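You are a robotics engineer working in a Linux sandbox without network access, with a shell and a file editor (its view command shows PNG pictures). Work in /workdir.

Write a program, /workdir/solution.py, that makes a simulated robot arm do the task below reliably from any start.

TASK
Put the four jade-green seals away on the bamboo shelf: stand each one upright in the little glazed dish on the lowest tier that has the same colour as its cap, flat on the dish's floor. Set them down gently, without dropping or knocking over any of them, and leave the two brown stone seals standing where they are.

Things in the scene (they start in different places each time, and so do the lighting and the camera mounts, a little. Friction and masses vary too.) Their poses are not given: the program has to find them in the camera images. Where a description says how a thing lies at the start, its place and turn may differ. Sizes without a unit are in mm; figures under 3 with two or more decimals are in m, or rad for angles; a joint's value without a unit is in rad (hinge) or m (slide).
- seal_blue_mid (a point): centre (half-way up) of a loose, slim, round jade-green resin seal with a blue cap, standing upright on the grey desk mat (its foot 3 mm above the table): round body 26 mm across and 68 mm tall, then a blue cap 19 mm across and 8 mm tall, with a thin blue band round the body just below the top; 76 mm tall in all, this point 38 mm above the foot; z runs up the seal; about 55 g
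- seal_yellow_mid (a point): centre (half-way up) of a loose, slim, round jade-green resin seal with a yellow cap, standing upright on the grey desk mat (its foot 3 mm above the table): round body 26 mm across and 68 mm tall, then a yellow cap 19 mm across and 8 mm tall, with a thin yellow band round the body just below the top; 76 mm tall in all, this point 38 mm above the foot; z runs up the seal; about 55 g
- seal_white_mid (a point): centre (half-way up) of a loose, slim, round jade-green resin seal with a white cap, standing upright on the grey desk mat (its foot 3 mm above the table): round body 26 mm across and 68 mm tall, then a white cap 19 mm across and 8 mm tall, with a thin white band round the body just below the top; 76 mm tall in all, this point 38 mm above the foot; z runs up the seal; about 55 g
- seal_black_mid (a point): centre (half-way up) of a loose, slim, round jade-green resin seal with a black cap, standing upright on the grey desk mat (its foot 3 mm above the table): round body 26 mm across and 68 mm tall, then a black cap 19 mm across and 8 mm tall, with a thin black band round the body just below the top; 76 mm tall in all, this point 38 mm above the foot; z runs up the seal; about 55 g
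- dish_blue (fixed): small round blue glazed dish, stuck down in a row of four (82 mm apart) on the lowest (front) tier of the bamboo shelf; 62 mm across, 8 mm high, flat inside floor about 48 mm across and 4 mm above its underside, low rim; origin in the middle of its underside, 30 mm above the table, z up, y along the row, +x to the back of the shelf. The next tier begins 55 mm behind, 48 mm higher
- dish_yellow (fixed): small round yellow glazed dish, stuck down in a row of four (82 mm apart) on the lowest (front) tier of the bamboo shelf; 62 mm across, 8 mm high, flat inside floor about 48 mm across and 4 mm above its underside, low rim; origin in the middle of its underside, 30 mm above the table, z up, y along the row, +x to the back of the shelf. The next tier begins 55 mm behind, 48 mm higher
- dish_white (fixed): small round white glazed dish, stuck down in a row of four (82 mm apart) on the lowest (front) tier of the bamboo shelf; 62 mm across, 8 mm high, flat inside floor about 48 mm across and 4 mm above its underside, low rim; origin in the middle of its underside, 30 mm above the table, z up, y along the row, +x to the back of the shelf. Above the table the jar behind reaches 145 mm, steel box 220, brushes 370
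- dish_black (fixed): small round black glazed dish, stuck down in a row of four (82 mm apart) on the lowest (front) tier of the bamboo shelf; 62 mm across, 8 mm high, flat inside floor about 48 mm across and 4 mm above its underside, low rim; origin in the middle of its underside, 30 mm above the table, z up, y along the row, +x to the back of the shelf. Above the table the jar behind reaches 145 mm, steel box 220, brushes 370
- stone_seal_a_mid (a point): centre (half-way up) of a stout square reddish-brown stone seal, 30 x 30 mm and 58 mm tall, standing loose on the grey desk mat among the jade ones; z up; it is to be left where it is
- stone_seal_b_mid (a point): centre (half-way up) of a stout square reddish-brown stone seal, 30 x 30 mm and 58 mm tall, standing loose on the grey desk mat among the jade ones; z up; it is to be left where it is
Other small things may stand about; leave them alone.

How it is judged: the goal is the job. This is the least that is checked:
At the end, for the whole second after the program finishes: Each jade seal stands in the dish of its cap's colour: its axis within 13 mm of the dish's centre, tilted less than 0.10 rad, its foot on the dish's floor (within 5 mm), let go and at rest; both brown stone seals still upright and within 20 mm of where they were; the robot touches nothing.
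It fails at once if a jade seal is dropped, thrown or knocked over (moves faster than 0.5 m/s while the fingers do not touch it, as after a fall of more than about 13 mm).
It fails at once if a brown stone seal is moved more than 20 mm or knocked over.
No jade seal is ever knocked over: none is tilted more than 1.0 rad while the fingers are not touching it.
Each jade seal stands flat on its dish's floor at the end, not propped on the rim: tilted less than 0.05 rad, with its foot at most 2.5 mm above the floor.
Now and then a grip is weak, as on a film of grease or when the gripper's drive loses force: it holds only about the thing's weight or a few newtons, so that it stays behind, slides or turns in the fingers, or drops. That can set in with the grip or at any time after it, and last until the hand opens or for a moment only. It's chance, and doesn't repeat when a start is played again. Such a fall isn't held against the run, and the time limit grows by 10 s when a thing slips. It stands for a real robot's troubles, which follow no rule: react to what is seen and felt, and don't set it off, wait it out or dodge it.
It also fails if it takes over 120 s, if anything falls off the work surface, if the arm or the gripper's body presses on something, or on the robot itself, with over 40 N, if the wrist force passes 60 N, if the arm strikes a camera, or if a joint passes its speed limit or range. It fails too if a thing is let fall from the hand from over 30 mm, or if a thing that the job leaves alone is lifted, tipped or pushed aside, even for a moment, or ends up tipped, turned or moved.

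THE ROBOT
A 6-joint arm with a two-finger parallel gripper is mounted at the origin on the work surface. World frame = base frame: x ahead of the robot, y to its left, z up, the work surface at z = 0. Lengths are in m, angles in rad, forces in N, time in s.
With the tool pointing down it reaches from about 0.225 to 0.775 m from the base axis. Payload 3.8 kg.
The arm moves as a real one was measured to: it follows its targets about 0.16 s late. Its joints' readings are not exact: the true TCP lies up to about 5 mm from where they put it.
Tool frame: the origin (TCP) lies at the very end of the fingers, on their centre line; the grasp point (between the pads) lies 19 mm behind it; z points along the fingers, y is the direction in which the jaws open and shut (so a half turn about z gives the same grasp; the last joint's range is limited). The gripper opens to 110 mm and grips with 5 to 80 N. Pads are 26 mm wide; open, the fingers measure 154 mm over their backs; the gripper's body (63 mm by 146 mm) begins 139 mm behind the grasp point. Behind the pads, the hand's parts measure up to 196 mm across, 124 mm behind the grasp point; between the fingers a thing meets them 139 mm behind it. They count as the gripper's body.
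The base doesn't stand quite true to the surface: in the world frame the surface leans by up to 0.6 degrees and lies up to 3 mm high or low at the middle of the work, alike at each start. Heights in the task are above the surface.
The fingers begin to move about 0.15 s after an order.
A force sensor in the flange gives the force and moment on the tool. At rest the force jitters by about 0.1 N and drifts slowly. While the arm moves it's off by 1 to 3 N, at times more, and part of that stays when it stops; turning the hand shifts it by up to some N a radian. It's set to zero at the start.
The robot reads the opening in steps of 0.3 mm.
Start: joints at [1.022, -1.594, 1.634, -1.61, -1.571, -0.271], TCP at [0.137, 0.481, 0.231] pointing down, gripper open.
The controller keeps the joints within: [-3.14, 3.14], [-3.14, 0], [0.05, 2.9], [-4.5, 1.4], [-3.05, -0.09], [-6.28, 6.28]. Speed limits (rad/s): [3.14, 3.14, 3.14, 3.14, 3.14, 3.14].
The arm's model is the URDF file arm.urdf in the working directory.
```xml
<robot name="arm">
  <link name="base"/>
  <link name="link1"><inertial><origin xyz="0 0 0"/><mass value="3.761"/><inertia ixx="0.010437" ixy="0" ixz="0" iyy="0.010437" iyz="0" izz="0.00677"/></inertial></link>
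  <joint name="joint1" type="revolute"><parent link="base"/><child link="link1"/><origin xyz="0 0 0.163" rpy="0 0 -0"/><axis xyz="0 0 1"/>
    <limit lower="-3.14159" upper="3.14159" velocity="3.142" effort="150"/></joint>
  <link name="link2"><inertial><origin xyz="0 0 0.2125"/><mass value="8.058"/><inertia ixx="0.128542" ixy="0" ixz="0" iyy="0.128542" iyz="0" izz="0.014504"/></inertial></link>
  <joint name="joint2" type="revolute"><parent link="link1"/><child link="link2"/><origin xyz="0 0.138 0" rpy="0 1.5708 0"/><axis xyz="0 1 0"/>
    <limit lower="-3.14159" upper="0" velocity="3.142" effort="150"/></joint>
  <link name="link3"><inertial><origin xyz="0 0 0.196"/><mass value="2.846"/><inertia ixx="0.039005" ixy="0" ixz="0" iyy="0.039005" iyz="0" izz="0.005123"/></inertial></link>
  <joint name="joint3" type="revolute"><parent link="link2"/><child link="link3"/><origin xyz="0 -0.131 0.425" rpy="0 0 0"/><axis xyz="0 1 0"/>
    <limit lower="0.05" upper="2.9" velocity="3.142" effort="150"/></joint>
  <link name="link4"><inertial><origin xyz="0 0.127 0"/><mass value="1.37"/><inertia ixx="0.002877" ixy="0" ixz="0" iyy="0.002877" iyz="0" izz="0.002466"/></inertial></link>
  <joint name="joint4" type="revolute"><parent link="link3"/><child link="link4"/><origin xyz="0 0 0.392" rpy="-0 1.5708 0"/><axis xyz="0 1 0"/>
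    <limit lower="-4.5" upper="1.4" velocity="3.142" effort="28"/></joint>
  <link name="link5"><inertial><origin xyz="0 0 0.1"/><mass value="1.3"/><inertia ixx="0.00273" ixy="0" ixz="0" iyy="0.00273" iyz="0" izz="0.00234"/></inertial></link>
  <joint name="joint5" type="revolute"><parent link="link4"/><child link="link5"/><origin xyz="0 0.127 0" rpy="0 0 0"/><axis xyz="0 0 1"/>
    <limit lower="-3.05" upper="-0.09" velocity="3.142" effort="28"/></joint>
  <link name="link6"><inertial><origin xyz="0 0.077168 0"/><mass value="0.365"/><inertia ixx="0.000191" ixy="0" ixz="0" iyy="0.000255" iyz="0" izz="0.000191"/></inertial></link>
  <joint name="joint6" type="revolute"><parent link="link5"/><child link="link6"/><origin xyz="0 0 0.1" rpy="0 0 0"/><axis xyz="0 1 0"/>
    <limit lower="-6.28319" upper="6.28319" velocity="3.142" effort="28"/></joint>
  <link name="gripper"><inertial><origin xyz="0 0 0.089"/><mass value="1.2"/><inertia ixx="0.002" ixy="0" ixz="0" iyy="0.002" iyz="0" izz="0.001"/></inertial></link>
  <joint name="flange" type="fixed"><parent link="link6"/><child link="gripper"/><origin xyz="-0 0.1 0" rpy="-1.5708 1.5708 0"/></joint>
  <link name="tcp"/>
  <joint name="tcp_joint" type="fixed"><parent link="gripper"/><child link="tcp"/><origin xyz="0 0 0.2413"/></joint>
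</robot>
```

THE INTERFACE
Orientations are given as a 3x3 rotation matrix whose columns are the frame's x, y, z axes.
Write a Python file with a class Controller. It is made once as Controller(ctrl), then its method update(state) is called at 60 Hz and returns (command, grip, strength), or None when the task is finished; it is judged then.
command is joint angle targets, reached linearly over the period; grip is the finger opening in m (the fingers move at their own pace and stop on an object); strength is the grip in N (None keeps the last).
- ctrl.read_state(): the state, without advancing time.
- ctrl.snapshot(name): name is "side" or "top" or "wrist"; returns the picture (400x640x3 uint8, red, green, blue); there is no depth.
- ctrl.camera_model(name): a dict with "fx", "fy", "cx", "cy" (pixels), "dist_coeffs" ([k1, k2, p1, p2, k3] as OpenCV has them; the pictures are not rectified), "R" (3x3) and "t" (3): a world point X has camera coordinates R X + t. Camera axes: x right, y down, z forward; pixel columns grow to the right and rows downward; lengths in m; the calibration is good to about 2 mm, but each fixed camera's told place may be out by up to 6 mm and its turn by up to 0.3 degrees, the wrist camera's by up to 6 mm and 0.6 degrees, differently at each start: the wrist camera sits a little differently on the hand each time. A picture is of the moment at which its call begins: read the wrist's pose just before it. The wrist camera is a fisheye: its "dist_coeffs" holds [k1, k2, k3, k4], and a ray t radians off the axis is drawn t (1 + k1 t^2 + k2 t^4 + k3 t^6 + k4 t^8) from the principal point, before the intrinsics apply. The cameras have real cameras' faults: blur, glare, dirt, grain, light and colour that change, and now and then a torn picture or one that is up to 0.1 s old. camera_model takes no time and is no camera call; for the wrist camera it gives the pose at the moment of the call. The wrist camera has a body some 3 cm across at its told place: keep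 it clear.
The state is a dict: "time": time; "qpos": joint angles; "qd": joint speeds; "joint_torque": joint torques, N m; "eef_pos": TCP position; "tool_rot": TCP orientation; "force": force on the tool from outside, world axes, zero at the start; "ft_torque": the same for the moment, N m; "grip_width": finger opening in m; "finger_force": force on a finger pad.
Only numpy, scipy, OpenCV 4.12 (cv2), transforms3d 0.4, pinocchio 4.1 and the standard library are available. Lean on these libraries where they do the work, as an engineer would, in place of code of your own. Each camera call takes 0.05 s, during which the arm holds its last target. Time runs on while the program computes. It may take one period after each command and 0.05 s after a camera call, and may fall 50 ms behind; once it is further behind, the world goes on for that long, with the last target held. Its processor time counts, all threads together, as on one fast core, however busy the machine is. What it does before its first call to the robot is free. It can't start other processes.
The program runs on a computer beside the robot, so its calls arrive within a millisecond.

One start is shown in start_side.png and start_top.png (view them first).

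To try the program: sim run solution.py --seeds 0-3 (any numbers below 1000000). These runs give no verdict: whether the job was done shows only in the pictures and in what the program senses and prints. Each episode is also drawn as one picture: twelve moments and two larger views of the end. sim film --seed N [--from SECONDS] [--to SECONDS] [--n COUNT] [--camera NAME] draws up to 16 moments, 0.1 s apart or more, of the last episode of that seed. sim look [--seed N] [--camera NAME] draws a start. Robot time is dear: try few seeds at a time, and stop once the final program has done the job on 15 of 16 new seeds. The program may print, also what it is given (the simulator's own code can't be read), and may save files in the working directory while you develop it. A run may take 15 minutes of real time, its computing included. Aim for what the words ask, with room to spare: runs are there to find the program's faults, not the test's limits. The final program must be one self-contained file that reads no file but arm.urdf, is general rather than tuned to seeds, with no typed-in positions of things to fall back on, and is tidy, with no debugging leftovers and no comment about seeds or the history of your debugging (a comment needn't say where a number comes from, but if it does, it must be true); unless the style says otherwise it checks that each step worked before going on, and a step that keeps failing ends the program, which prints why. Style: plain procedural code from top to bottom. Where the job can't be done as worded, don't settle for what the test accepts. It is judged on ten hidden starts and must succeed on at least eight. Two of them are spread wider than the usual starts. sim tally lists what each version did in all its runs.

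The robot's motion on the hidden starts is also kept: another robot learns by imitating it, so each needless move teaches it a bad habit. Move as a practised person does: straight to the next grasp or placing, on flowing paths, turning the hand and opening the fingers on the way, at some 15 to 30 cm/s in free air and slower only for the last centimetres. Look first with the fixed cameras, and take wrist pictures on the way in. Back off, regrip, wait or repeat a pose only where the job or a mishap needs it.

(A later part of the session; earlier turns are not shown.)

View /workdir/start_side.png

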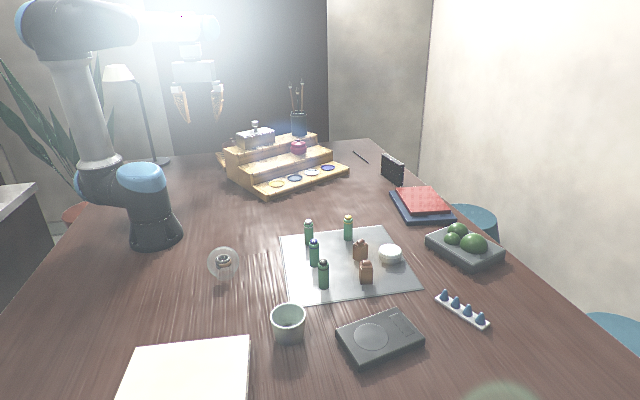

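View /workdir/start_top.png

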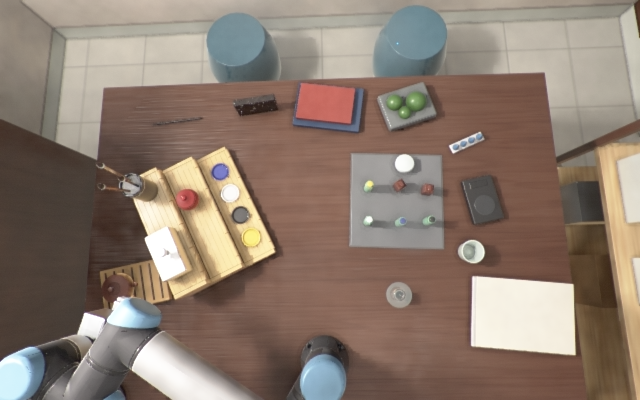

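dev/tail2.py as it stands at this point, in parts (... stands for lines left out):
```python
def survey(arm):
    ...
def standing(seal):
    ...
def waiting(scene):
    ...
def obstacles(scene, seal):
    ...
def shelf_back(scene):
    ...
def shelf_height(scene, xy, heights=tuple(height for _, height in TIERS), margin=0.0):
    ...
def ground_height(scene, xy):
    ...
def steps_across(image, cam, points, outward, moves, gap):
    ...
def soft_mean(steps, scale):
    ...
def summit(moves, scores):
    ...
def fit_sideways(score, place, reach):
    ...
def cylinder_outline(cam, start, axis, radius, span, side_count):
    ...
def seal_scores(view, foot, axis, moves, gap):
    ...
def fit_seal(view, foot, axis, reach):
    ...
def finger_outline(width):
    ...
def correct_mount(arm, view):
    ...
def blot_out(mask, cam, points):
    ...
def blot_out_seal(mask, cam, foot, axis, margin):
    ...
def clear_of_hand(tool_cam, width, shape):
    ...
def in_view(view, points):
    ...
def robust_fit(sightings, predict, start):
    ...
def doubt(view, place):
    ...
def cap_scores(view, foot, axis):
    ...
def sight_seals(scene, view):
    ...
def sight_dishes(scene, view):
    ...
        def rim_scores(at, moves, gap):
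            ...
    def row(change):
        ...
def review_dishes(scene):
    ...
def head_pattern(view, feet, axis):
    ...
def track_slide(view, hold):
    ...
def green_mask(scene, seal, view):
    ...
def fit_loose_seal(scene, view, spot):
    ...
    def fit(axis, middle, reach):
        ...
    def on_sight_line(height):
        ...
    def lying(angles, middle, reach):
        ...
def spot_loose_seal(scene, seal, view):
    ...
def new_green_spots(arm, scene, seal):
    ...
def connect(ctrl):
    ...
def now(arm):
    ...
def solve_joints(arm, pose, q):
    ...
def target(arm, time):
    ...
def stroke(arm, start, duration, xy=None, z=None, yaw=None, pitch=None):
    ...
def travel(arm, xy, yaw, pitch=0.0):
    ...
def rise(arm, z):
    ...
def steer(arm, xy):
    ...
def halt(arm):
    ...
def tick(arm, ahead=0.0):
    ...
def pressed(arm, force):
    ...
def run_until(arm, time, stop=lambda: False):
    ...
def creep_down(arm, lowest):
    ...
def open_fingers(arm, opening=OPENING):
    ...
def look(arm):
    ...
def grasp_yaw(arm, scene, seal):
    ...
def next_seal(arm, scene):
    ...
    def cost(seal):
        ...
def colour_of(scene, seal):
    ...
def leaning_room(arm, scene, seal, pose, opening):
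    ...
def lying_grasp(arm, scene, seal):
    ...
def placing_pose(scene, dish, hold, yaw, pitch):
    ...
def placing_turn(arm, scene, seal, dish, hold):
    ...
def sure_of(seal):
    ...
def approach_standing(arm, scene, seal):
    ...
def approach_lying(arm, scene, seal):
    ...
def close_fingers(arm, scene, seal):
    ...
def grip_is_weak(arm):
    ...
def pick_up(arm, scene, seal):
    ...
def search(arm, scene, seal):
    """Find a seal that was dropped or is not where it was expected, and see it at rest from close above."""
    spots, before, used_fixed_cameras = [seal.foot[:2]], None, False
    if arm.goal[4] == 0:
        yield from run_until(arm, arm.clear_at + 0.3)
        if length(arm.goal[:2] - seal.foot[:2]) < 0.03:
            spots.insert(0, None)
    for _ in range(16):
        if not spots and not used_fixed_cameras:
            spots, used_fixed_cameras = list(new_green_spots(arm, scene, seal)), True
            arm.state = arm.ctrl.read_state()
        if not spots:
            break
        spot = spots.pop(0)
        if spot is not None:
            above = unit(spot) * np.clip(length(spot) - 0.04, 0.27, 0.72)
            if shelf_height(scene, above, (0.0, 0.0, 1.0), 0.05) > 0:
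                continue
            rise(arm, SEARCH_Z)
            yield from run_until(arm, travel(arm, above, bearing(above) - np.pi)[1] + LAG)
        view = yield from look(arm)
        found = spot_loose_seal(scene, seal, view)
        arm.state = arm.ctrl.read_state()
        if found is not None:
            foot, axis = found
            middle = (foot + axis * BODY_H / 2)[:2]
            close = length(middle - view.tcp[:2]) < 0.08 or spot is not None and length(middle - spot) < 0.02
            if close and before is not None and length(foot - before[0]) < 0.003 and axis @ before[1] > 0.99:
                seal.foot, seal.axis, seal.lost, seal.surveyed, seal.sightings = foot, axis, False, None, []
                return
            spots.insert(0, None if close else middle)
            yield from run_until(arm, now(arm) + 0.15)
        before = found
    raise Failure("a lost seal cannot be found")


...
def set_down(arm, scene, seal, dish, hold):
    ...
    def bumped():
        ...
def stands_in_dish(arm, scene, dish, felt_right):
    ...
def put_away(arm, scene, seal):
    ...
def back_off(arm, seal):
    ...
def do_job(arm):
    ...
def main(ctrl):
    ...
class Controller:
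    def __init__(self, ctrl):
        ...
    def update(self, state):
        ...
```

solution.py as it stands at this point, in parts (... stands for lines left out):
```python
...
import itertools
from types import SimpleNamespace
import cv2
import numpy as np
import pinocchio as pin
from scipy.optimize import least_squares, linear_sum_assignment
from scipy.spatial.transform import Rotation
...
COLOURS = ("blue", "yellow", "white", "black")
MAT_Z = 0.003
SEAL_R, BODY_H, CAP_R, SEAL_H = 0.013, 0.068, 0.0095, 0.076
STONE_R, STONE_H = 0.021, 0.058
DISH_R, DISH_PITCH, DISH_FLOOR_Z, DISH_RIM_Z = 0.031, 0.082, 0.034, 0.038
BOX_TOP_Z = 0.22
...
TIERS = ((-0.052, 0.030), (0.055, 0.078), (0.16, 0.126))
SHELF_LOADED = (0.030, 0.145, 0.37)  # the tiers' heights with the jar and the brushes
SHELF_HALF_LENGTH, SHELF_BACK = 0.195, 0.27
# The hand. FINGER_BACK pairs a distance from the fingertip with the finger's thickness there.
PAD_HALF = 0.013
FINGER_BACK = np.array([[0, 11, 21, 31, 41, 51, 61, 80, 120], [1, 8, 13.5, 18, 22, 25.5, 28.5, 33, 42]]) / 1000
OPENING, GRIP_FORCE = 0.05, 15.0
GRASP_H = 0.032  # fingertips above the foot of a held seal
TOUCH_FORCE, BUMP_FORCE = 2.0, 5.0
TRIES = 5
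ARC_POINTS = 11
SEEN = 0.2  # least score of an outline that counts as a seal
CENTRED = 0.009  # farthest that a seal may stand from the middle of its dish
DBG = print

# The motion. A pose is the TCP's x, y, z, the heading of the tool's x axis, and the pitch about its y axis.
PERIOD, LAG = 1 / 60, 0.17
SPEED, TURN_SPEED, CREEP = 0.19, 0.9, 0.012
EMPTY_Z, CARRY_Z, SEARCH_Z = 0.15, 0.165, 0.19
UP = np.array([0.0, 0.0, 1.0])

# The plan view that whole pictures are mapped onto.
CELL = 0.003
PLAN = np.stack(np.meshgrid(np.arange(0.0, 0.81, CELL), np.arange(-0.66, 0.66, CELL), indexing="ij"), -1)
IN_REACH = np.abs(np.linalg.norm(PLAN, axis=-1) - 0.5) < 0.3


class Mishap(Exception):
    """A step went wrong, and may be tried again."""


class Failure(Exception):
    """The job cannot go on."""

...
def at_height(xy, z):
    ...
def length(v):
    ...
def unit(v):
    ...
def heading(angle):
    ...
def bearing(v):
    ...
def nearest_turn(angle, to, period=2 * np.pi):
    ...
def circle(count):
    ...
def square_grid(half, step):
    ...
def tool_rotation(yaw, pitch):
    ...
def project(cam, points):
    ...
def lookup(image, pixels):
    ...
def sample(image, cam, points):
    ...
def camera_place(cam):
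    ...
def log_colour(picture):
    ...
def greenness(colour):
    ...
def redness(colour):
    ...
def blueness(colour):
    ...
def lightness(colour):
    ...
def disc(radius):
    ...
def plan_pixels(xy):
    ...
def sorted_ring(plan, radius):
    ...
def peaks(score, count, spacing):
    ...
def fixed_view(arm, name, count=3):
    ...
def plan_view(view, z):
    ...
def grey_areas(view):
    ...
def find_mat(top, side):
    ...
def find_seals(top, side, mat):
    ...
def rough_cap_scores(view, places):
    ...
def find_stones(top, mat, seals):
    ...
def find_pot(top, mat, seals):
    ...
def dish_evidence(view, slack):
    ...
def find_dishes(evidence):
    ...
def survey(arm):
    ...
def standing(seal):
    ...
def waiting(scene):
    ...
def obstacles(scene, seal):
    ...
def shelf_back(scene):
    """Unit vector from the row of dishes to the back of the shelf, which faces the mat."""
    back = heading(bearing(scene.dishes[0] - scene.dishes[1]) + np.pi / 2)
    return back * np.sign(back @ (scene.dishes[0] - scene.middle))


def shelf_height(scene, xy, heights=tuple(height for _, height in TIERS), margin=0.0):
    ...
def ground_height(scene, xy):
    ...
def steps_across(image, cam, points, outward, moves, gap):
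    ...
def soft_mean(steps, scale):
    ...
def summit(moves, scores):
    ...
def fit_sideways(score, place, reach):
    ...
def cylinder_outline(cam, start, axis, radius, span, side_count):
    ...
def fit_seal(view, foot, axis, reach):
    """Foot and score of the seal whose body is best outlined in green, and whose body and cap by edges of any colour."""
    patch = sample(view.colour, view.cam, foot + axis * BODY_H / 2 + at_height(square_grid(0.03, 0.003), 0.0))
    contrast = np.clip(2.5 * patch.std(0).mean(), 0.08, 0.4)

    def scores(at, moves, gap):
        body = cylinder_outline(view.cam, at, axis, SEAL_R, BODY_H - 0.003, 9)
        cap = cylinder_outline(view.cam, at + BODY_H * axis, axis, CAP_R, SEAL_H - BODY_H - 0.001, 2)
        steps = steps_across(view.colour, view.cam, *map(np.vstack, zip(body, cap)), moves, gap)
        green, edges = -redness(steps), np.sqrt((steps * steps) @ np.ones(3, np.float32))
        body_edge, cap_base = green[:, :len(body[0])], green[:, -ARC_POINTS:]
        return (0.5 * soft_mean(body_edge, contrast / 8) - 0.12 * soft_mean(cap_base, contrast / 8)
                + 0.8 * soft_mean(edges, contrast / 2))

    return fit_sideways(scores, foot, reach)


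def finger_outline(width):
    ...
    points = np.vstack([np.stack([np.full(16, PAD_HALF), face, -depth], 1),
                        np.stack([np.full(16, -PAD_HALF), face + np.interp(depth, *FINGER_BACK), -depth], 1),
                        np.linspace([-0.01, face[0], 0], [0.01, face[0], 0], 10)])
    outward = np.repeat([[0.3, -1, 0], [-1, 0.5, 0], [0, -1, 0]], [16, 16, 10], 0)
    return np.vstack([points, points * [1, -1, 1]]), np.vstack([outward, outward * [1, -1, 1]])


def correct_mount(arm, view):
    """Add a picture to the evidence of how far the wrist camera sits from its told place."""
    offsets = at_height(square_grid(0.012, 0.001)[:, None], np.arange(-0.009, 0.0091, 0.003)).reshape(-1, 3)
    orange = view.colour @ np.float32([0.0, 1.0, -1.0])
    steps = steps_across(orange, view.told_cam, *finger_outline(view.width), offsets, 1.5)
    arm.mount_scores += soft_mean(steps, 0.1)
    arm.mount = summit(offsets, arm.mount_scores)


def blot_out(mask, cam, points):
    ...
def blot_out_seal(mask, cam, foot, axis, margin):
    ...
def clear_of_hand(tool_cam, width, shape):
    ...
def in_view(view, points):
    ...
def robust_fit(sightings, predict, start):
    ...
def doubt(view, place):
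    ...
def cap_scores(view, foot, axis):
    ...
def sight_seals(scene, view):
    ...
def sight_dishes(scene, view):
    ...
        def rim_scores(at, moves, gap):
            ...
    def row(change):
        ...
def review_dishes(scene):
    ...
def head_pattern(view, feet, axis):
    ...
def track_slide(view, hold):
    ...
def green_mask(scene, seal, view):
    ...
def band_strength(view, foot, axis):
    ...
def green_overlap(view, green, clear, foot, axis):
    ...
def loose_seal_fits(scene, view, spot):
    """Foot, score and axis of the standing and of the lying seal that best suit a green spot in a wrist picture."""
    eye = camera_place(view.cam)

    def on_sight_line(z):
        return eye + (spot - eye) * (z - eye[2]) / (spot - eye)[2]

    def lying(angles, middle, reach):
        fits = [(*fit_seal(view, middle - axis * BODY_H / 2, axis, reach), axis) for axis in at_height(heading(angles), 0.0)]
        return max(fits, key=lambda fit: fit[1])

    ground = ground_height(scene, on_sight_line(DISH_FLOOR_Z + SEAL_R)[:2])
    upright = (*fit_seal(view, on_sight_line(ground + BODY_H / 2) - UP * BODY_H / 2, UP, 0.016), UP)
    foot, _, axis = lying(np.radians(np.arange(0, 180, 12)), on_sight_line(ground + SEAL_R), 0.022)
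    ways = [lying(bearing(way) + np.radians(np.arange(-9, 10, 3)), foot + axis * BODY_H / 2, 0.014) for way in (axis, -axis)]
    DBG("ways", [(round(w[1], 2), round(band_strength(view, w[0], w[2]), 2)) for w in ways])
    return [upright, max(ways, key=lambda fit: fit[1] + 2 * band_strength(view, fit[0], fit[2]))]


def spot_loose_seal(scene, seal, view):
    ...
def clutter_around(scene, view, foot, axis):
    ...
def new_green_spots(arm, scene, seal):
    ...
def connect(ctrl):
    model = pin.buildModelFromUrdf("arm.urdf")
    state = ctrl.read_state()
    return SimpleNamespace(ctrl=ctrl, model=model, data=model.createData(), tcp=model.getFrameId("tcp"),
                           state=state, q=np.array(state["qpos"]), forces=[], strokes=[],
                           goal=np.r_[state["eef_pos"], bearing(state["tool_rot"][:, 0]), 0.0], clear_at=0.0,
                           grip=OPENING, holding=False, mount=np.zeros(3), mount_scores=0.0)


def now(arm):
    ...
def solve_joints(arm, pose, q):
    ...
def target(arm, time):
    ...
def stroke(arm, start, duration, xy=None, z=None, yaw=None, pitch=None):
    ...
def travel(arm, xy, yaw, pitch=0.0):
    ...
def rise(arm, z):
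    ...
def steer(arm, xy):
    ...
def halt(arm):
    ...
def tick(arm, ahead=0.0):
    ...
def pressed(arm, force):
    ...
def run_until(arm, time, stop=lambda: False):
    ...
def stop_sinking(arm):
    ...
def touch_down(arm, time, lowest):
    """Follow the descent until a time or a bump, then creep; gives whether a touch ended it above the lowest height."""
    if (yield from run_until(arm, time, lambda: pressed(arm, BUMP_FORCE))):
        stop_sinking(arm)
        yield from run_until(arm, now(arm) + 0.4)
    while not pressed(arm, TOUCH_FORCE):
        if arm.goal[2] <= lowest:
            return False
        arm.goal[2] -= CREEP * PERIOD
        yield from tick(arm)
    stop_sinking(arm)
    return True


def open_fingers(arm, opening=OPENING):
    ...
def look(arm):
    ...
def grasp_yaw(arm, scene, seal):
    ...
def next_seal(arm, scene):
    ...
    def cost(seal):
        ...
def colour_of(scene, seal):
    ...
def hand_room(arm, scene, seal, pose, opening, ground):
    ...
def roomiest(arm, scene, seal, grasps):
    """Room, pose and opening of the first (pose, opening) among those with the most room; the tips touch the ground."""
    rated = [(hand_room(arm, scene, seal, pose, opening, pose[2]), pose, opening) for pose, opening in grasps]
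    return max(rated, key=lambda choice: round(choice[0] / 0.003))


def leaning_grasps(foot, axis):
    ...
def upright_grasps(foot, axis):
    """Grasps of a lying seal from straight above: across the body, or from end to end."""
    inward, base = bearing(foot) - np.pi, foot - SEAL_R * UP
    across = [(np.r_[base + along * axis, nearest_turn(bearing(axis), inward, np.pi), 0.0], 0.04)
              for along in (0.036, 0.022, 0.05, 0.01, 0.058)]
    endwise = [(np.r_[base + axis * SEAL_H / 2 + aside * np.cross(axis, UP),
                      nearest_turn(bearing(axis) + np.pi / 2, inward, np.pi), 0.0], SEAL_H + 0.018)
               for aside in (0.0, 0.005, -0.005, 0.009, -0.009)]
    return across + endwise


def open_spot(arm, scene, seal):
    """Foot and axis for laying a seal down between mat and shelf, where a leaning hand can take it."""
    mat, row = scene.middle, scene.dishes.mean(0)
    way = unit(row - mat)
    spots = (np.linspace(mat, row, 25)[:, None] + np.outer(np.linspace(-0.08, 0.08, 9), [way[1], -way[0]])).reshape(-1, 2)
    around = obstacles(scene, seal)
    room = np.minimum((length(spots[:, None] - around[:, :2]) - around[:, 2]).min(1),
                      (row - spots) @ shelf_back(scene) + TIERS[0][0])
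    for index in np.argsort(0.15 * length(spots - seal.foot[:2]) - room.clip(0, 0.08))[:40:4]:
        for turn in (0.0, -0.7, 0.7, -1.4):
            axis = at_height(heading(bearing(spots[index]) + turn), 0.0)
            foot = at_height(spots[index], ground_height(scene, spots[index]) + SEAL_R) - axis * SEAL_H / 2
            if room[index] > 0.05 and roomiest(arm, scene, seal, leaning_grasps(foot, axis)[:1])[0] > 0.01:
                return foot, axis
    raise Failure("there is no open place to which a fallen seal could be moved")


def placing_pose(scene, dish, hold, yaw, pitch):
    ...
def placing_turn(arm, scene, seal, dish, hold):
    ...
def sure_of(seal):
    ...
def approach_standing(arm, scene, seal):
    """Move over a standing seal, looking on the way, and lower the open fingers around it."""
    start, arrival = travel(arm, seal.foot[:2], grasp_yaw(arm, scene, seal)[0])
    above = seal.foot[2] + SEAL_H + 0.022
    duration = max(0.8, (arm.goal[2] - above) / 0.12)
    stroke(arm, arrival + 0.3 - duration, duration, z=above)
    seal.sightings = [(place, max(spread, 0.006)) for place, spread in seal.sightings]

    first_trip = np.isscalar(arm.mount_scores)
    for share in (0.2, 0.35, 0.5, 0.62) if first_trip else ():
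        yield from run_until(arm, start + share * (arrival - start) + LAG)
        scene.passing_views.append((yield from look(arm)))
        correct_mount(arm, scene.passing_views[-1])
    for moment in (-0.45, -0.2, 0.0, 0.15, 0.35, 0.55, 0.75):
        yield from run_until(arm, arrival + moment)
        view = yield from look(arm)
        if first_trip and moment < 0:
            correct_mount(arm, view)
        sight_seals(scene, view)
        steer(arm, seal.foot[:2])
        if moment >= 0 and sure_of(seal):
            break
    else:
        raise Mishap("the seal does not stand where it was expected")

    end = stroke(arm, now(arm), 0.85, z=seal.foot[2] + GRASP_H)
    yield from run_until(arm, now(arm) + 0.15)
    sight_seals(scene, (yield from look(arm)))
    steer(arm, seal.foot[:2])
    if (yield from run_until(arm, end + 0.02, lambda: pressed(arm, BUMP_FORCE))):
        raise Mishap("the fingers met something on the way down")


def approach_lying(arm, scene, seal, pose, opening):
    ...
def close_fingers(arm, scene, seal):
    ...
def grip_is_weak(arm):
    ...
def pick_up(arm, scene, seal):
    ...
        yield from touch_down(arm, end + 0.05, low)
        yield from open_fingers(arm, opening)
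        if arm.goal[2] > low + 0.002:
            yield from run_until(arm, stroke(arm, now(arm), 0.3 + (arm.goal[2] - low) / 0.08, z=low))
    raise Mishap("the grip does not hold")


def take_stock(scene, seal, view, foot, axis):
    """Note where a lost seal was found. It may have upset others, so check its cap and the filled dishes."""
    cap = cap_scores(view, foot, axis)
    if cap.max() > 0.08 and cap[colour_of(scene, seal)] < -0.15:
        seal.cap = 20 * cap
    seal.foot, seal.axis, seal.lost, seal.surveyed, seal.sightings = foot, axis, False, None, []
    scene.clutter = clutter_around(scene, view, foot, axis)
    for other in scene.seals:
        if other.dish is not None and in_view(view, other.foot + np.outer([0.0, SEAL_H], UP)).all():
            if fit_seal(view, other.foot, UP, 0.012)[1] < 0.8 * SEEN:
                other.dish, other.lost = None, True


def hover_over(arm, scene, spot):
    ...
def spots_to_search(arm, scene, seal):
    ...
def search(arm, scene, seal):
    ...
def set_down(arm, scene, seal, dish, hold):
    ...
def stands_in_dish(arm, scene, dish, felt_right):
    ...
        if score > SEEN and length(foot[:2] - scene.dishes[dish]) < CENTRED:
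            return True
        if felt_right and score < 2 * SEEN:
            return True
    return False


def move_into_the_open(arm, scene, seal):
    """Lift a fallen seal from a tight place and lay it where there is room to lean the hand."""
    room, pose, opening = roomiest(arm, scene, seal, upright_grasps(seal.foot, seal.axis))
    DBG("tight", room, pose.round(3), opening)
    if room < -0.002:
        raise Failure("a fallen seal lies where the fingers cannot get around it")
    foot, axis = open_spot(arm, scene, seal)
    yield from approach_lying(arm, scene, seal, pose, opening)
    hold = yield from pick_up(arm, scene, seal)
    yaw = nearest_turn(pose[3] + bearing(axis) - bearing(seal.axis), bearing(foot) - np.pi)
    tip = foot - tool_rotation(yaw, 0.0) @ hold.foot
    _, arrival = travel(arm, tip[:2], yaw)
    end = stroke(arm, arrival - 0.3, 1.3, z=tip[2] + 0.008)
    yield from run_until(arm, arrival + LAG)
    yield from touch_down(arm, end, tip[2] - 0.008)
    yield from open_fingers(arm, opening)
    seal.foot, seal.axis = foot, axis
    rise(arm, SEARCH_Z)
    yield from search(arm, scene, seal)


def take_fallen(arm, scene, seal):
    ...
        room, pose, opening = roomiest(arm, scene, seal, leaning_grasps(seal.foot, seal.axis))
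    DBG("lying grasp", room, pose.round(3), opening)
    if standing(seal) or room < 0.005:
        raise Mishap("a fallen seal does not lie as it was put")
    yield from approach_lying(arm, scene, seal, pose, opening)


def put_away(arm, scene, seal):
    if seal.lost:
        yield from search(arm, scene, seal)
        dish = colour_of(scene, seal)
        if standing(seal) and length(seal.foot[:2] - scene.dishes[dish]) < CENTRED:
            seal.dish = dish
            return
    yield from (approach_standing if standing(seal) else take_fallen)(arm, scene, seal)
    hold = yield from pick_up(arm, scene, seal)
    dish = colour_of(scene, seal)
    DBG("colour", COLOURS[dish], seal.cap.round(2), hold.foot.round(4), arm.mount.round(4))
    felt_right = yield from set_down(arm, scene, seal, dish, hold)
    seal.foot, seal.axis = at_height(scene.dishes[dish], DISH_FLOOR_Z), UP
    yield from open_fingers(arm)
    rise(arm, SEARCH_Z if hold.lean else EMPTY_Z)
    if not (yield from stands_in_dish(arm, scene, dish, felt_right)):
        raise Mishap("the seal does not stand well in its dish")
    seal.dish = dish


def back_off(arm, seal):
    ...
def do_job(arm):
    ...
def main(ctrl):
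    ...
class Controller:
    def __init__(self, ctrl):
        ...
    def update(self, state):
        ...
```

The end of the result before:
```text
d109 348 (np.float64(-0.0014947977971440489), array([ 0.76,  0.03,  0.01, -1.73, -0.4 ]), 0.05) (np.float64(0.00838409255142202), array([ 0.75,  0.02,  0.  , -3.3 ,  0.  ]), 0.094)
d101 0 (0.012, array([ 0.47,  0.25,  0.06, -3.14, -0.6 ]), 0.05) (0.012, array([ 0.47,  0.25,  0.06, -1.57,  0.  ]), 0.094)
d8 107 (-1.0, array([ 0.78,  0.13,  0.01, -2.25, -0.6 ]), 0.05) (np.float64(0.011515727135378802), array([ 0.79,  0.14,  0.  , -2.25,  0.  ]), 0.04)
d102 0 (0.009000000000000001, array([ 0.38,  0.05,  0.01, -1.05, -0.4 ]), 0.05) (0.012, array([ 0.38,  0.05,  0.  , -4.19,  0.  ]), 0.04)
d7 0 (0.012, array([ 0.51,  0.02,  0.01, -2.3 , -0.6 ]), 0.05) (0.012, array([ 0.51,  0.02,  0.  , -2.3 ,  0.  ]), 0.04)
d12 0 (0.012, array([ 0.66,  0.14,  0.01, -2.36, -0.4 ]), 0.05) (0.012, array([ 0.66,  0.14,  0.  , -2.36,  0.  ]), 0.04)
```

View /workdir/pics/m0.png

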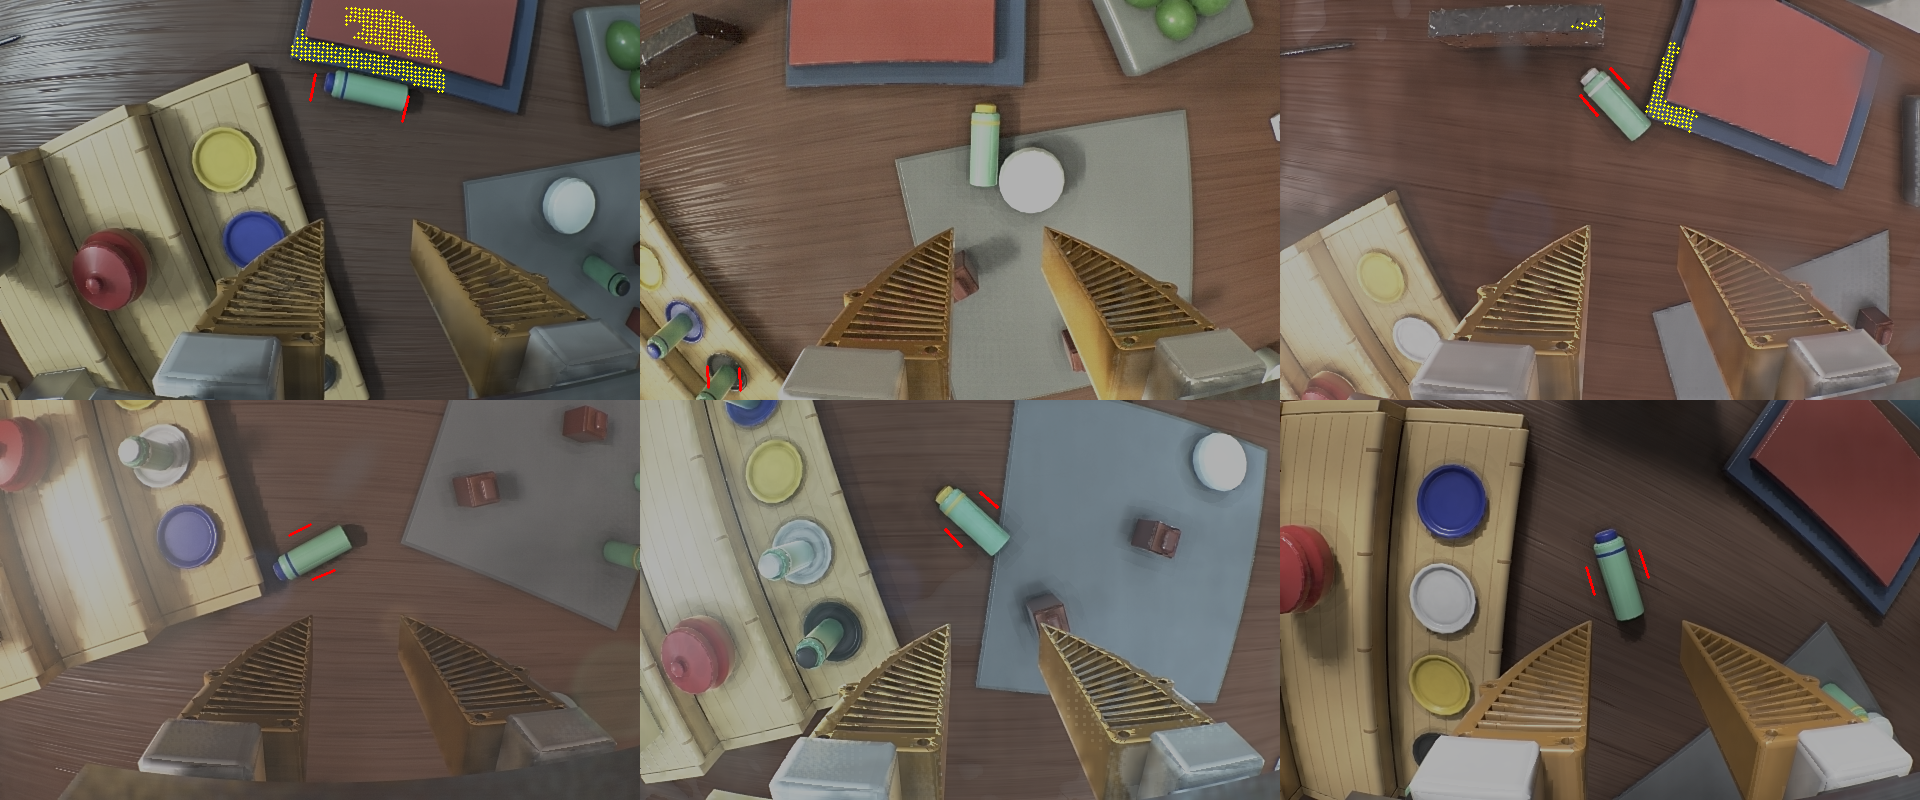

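```bash
cd /workdir; sed -i 's/SEAL_H + 0.018)/SEAL_H + 0.026)/' solution.py; cp solution.py dev/v2_debug.py; python - <<'E'
import re
s=open('/workdir/solution.py').read()
s=''.join(l for l in s.splitlines(True) if 'DBG' not in l)
def rep(a,b):
    global s
    assert a in s,a
    s=s.replace(a,b)
rep('''    """Foot and score of the seal whose body is best outlined in green, and whose body and cap by edges of any colour."""''','''    """Foot and score of the seal that best fits: a green body, with edges of any colour around body and cap."""''')
rep('''        fits = [(*fit_seal(view, middle - axis * BODY_H / 2, axis, reach), axis) for axis in at_height(heading(angles), 0.0)]''','''        fits = [(*fit_seal(view, middle - axis * BODY_H / 2, axis, reach), axis)
                for axis in at_height(heading(angles), 0.0)]''')
rep('''    ways = [lying(bearing(way) + np.radians(np.arange(-9, 10, 3)), foot + axis * BODY_H / 2, 0.014) for way in (axis, -axis)]''','''    ways = [lying(bearing(way) + np.radians(np.arange(-9, 10, 3)), foot + axis * BODY_H / 2, 0.014)
            for way in (axis, -axis)]''')
rep('''    mat, row = scene.middle, scene.dishes.mean(0)
    way = unit(row - mat)
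    spots = (np.linspace(mat, row, 25)[:, None] + np.outer(np.linspace(-0.08, 0.08, 9), [way[1], -way[0]])).reshape(-1, 2)
''','''    row = scene.dishes.mean(0)
    aside = np.outer(np.linspace(-0.08, 0.08, 9), heading(bearing(row - scene.middle) + np.pi / 2))
    spots = (np.linspace(scene.middle, row, 25)[:, None] + aside).reshape(-1, 2)
''')
rep('''"""Room, pose and opening of the first (pose, opening) among those with the most room; the tips touch the ground."""''','''"""Room, pose and opening of the first of the (pose, opening) grasps that have the most room."""''')
rep('''"""Follow the descent until a time or a bump, then creep; gives whether a touch ended it above the lowest height."""''','''"""Follow the descent until a time or a bump, then creep; gives whether it touched above the lowest height."""''')
rep('''"""Unit vector from the row of dishes to the back of the shelf, which faces the mat."""''','''"""Unit vector from the row of dishes to the back of the shelf, away from the mat."""''')
rep('''    first_trip = np.isscalar(arm.mount_scores)
''','''    first_trip = not arm.mount_scores.any()
''')
rep("mount_scores=0.0)","mount_scores=np.zeros(len(mount_offsets())))")
rep("def correct_mount(",'''def mount_offsets():
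    return at_height(square_grid(0.012, 0.001)[:, None], np.arange(-0.009, 0.0091, 0.003)).reshape(-1, 3)


def correct_mount(''')
rep("    offsets = at_height(square_grid(0.012, 0.001)[:, None], np.arange(-0.009, 0.0091, 0.003)).reshape(-1, 3)\n","    offsets = mount_offsets()\n")
rep("grip=OPENING, holding=False, mount=np.zeros(3), mount_scores","grip=OPENING, holding=False,\n                           mount=np.zeros(3), mount_scores")
rep("def put_away(arm, scene, seal):\n",'''# ---------------------------------------------------------------- the job

def put_away(arm, scene, seal):
    """One try at taking a seal from wherever it is to its dish."""
''')
rep("def take_stock(",'''# ---------------------------------------------------------------- finding a lost seal

def take_stock(''')
rep("def move_into_the_open(",'''# ---------------------------------------------------------------- taking up a fallen seal

def move_into_the_open(''')
rep('''TRIES = 5
ARC_POINTS = 11
SEEN''','''
# The checks.
TRIES = 5
SEEN''')
rep("UP = np.array([0.0, 0.0, 1.0])\n","UP = np.array([0.0, 0.0, 1.0])\n")
rep("IN_REACH = np.abs(np.linalg.norm(PLAN, axis=-1) - 0.5) < 0.3\n","IN_REACH = np.abs(np.linalg.norm(PLAN, axis=-1) - 0.5) < 0.3\n\nARC_POINTS = 11  # points on each end of a cylinder's outline\n")
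rep("        spot = spots.pop(0)\n","") if "spots.pop(0)" in s else None
open('/workdir/solution.py','w').write(s)
E
awk 'length>120{print FILENAME": "FNR}' solution.py; wc -l solution.py; sed -n 1,65p solution.py; python - <<'E'
import ast,re
s=open('/workdir/solution.py').read()
for n in [x.name for x in ast.parse(s).body if isinstance(x,ast.FunctionDef)]+re.findall(r'\b[A-Z][A-Z_]+\b',s[:3000]):
    if len(re.findall(r'\b'+n+r'\b',s))<2: print('unused',n)
E
sim run solution.py --seeds 2000-2007
```

```text
1261 solution.py
"""Stand the four jade seals in the dishes of their caps' colours.

The fixed cameras give the layout. The wrist camera, its place on the hand corrected by the look of the
fingers, refines each target on the way in. Motion is a sum of overlapping smooth strokes, so corrections
blend in without a stop. The job is one generator that yields a command each period.
"""
import itertools
from types import SimpleNamespace

import cv2
import numpy as np
import pinocchio as pin
from scipy.optimize import least_squares, linear_sum_assignment
from scipy.spatial.transform import Rotation

cv2.setNumThreads(1)

# The things.
COLOURS = ("blue", "yellow", "white", "black")
MAT_Z = 0.003
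SEAL_R, BODY_H, CAP_R, SEAL_H = 0.013, 0.068, 0.0095, 0.076
STONE_R, STONE_H = 0.021, 0.058
DISH_R, DISH_PITCH, DISH_FLOOR_Z, DISH_RIM_Z = 0.031, 0.082, 0.034, 0.038
BOX_TOP_Z = 0.22

# The shelf's tiers: how far behind the row of dishes each begins, and its height.
TIERS = ((-0.052, 0.030), (0.055, 0.078), (0.16, 0.126))
SHELF_LOADED = (0.030, 0.145, 0.37)  # the tiers' heights with the jar and the brushes
SHELF_HALF_LENGTH, SHELF_BACK = 0.195, 0.27

# The hand. FINGER_BACK pairs a distance from the fingertip with the finger's thickness there.
PAD_HALF = 0.013
FINGER_BACK = np.array([[0, 11, 21, 31, 41, 51, 61, 80, 120], [1, 8, 13.5, 18, 22, 25.5, 28.5, 33, 42]]) / 1000
OPENING, GRIP_FORCE = 0.05, 15.0
GRASP_H = 0.032  # fingertips above the foot of a held seal
TOUCH_FORCE, BUMP_FORCE = 2.0, 5.0

# The checks.
TRIES = 5
SEEN = 0.2  # least score of an outline that counts as a seal
CENTRED = 0.009  # farthest that a seal may stand from the middle of its dish

# The motion. A pose is the TCP's x, y, z, the heading of the tool's x axis, and the pitch about its y axis.
PERIOD, LAG = 1 / 60, 0.17
SPEED, TURN_SPEED, CREEP = 0.19, 0.9, 0.012
EMPTY_Z, CARRY_Z, SEARCH_Z = 0.15, 0.165, 0.19
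UP = np.array([0.0, 0.0, 1.0])

# The plan view that whole pictures are mapped onto.
CELL = 0.003
PLAN = np.stack(np.meshgrid(np.arange(0.0, 0.81, CELL), np.arange(-0.66, 0.66, CELL), indexing="ij"), -1)
IN_REACH = np.abs(np.linalg.norm(PLAN, axis=-1) - 0.5) < 0.3

ARC_POINTS = 11  # points on each end of a cylinder's outline


class Mishap(Exception):
    """A step went wrong, and may be tried again."""


class Failure(Exception):
    """The job cannot go on."""


# ---------------------------------------------------------------- geometry
unused TCP
seed 2000: ran (40.49 s, 0.33 s of it while the program computed)
  peaks (forces smoothed over 0.04 s; joint_speed as a share of its limit): {'wrist_N': 9.94, 'joint_speed': 0.28}
  printed:
    9.9 s: the yellow seal stands in its dish
    18.8 s: the white seal stands in its dish
    28.3 s: the blue seal stands in its dish
    38.7 s: the black seal stands in its dish
seed 2001: ran (36.02 s, 0.4 s of it while the program computed)
  peaks (forces smoothed over 0.04 s; joint_speed as a share of its limit): {'wrist_N': 9.8, 'joint_speed': 0.27}
  printed:
    9.1 s: the yellow seal stands in its dish
    16.7 s: the blue seal stands in its dish
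    25.1 s: the black seal stands in its dish
    34.2 s: the white seal stands in its dish
seed 2002: ran (34.86 s, 0.34 s of it while the program computed)
  peaks (forces smoothed over 0.04 s; joint_speed as a share of its limit): {'wrist_N': 10.34, 'joint_speed': 0.29}
  printed:
    9.3 s: the yellow seal stands in its dish
    16.6 s: the white seal stands in its dish
    24.4 s: the black seal stands in its dish
    33.1 s: the blue seal stands in its dish
seed 2003: ran (35.12 s, 0.35 s of it while the program computed)
  peaks (forces smoothed over 0.04 s; joint_speed as a share of its limit): {'wrist_N': 9.87, 'joint_speed': 0.24}
  printed:
    9.4 s: the white seal stands in its dish
    17.7 s: the black seal stands in its dish
    25.2 s: the blue seal stands in its dish
    33.3 s: the yellow seal stands in its dish
seed 2004: ran (42.53 s, 0.23 s of it while the program computed)
  peaks (forces smoothed over 0.04 s; joint_speed as a share of its limit): {'wrist_N': 11.51, 'joint_speed': 0.28}
  printed:
    10.5 s: the black seal stands in its dish
    19.9 s: the blue seal stands in its dish
    30.1 s: the yellow seal stands in its dish
    34.4 s: the grip is weak; gripping again
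    40.7 s: the white seal stands in its dish
seed 2005: ran (39.84 s, 0.21 s of it while the program computed)
  peaks (forces smoothed over 0.04 s; joint_speed as a share of its limit): {'wrist_N': 10.3, 'joint_speed': 0.25}
  printed:
    9.8 s: the black seal stands in its dish
    18.4 s: the blue seal stands in its dish
    22.5 s: the grip is weak; gripping again
    28.5 s: the white seal stands in its dish
    38.0 s: the yellow seal stands in its dish
seed 2006: ran (39.53 s, 0.42 s of it while the program computed)
  peaks (forces smoothed over 0.04 s; joint_speed as a share of its limit): {'wrist_N': 16.39, 'joint_speed': 0.27}
  printed:
    9.1 s: the black seal stands in its dish
    12.9 s: the grip is weak; gripping again
    20.0 s: the yellow seal stands in its dish
    28.6 s: the blue seal stands in its dish
    37.7 s: the white seal stands in its dish
seed 2007: ran (40.27 s, 0.25 s of it while the program computed)
  peaks (forces smoothed over 0.04 s; joint_speed as a share of its limit): {'wrist_N': 10.19, 'joint_speed': 0.25}
  printed:
    10.0 s: the blue seal stands in its dish
    19.1 s: the yellow seal stands in its dish
    28.2 s: the black seal stands in its dish
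    38.5 s: the white seal stands in its dish
seed 2000 drawn, picture: /workdir/pics/film_97_2000.png
seed 2001 drawn, picture: /workdir/pics/film_97_2001.png
seed 2002 drawn, picture: /workdir/pics/film_97_2002.png
seed 2003 drawn, picture: /workdir/pics/film_97_2003.png
seed 2004 drawn, picture: /workdir/pics/film_97_2004.png
seed 2005 drawn, picture: /workdir/pics/film_97_2005.png
seed 2006 drawn, picture: /workdir/pics/film_97_2006.png
seed 2007 drawn, picture: /workdir/pics/film_97_2007.png
8 run
```

```bash
cd /workdir; grep -E "^def " solution.py | cut -d'(' -f1 | sort | uniq -d; grep -c "^def " solution.py; grep -c '^$' solution.py; sim film --seed 2000 --from 40.3 --n 1 --camera side; python - <<'E'
import cv2,numpy as np,glob
print(cv2.imread(sorted(glob.glob('pics/part_*2000.png'))[-1]).shape)
t=[cv2.imread(f'pics/film_97_{s}.png')[675:] for s in range(2000,2008)]
cv2.imwrite('pics/m0.png',np.vstack([np.hstack([t[i][:,:1100],t[i+1][:,:1100]]) for i in range(0,8,2)]))
E
```

View /workdir/pics/m0.png

```text
111
265
picture: /workdir/pics/part_1_2000.png
(450, 1200, 3)
```

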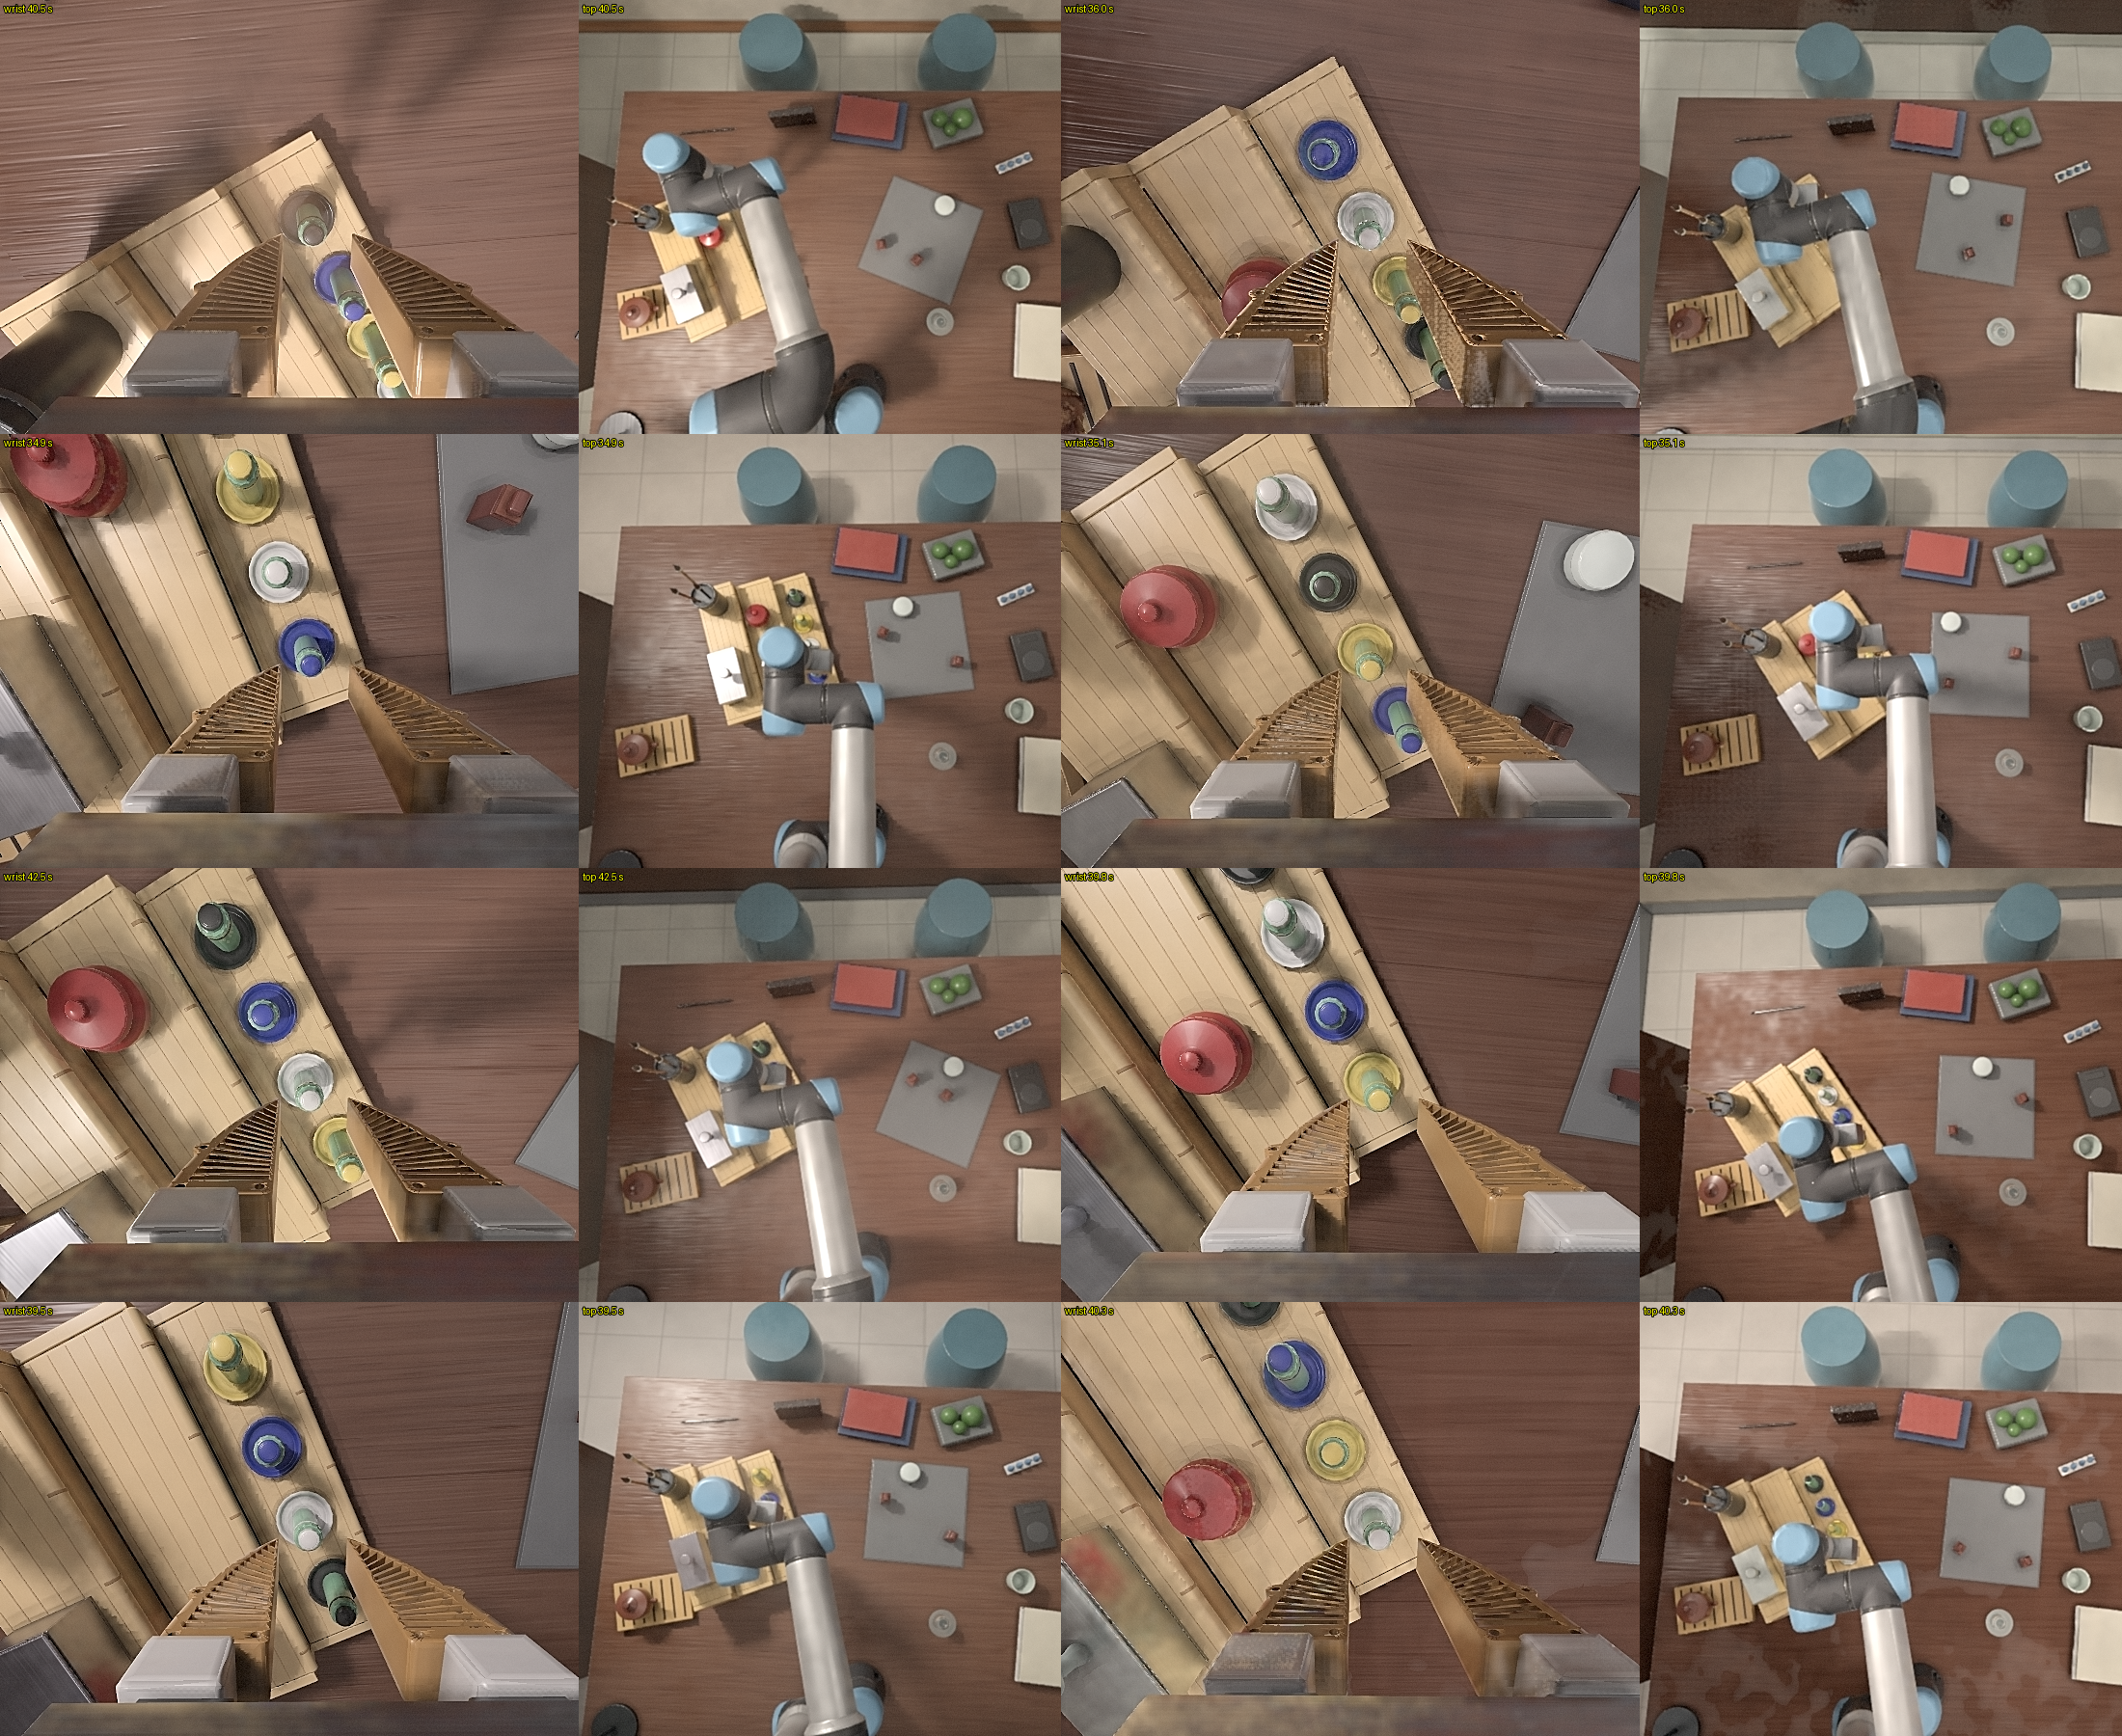

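```bash
cd /workdir; md5sum solution.py; sim run solution.py --seeds 2008-2015 2>&1 | tail -120
```

```text
e3da34cfa4b084f9c6c46d845cdd8279  solution.py
seed 2008: ran (34.43 s, 0.19 s of it while the program computed)
  peaks (forces smoothed over 0.04 s; joint_speed as a share of its limit): {'wrist_N': 10.27, 'joint_speed': 0.3}
  printed:
    9.3 s: the yellow seal stands in its dish
    16.0 s: the blue seal stands in its dish
    23.8 s: the black seal stands in its dish
    32.6 s: the white seal stands in its dish
seed 2009: ran (36.18 s, 0.35 s of it while the program computed)
  peaks (forces smoothed over 0.04 s; joint_speed as a share of its limit): {'wrist_N': 11.56, 'joint_speed': 0.31}
  printed:
    5.7 s: the grip is weak; gripping again
    10.5 s: the blue seal stands in its dish
    13.8 s: the grip is weak; gripping again
    18.7 s: the yellow seal stands in its dish
    25.8 s: the white seal stands in its dish
    34.4 s: the black seal stands in its dish
seed 2010: ran (37.27 s, 0.33 s of it while the program computed)
  peaks (forces smoothed over 0.04 s; joint_speed as a share of its limit): {'wrist_N': 9.9, 'joint_speed': 0.28}
  printed:
    10.2 s: the black seal stands in its dish
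    19.1 s: the white seal stands in its dish
    26.9 s: the blue seal stands in its dish
    35.5 s: the yellow seal stands in its dish
seed 2011: ran (36.34 s, 0.28 s of it while the program computed)
  peaks (forces smoothed over 0.04 s; joint_speed as a share of its limit): {'wrist_N': 11.17, 'joint_speed': 0.24}
  printed:
    8.9 s: the blue seal stands in its dish
    17.5 s: the yellow seal stands in its dish
    26.0 s: the black seal stands in its dish
    34.5 s: the white seal stands in its dish
seed 2012: ran (37.53 s, 0.3 s of it while the program computed)
  peaks (forces smoothed over 0.04 s; joint_speed as a share of its limit): {'wrist_N': 10.36, 'joint_speed': 0.32}
  printed:
    10.4 s: the yellow seal stands in its dish
    18.6 s: the white seal stands in its dish
    26.9 s: the blue seal stands in its dish
    35.7 s: the black seal stands in its dish
seed 2013: ran (39.49 s, 0.36 s of it while the program computed)
  peaks (forces smoothed over 0.04 s; joint_speed as a share of its limit): {'wrist_N': 10.64, 'joint_speed': 0.24}
  printed:
    10.0 s: the yellow seal stands in its dish
    17.5 s: the black seal stands in its dish
    26.7 s: the white seal stands in its dish
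    31.4 s: the grip is weak; gripping again
    37.7 s: the blue seal stands in its dish
seed 2014: ran (34.0 s, 0.35 s of it while the program computed)
  peaks (forces smoothed over 0.04 s; joint_speed as a share of its limit): {'wrist_N': 11.06, 'joint_speed': 0.28}
  printed:
    8.5 s: the yellow seal stands in its dish
    15.3 s: the black seal stands in its dish
    23.4 s: the blue seal stands in its dish
    32.2 s: the white seal stands in its dish
seed 2015: ran (59.44 s, 0.99 s of it while the program computed)
  peaks (forces smoothed over 0.04 s; joint_speed as a share of its limit): {'wrist_N': 9.65, 'joint_speed': 0.52}
  printed:
    9.1 s: the seal does not stand well in its dish
    35.9 s: the yellow seal stands in its dish
    42.8 s: the black seal stands in its dish
    50.3 s: the white seal stands in its dish
    57.6 s: the blue seal stands in its dish
seed 2008 drawn, picture: /workdir/pics/film_105_2008.png
seed 2009 drawn, picture: /workdir/pics/film_105_2009.png
seed 2010 drawn, picture: /workdir/pics/film_105_2010.png
seed 2011 drawn, picture: /workdir/pics/film_105_2011.png
seed 2012 drawn, picture: /workdir/pics/film_105_2012.png
seed 2013 drawn, picture: /workdir/pics/film_105_2013.png
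seed 2014 drawn, picture: /workdir/pics/film_105_2014.png
seed 2015 drawn, picture: /workdir/pics/film_105_2015.png
8 run
```

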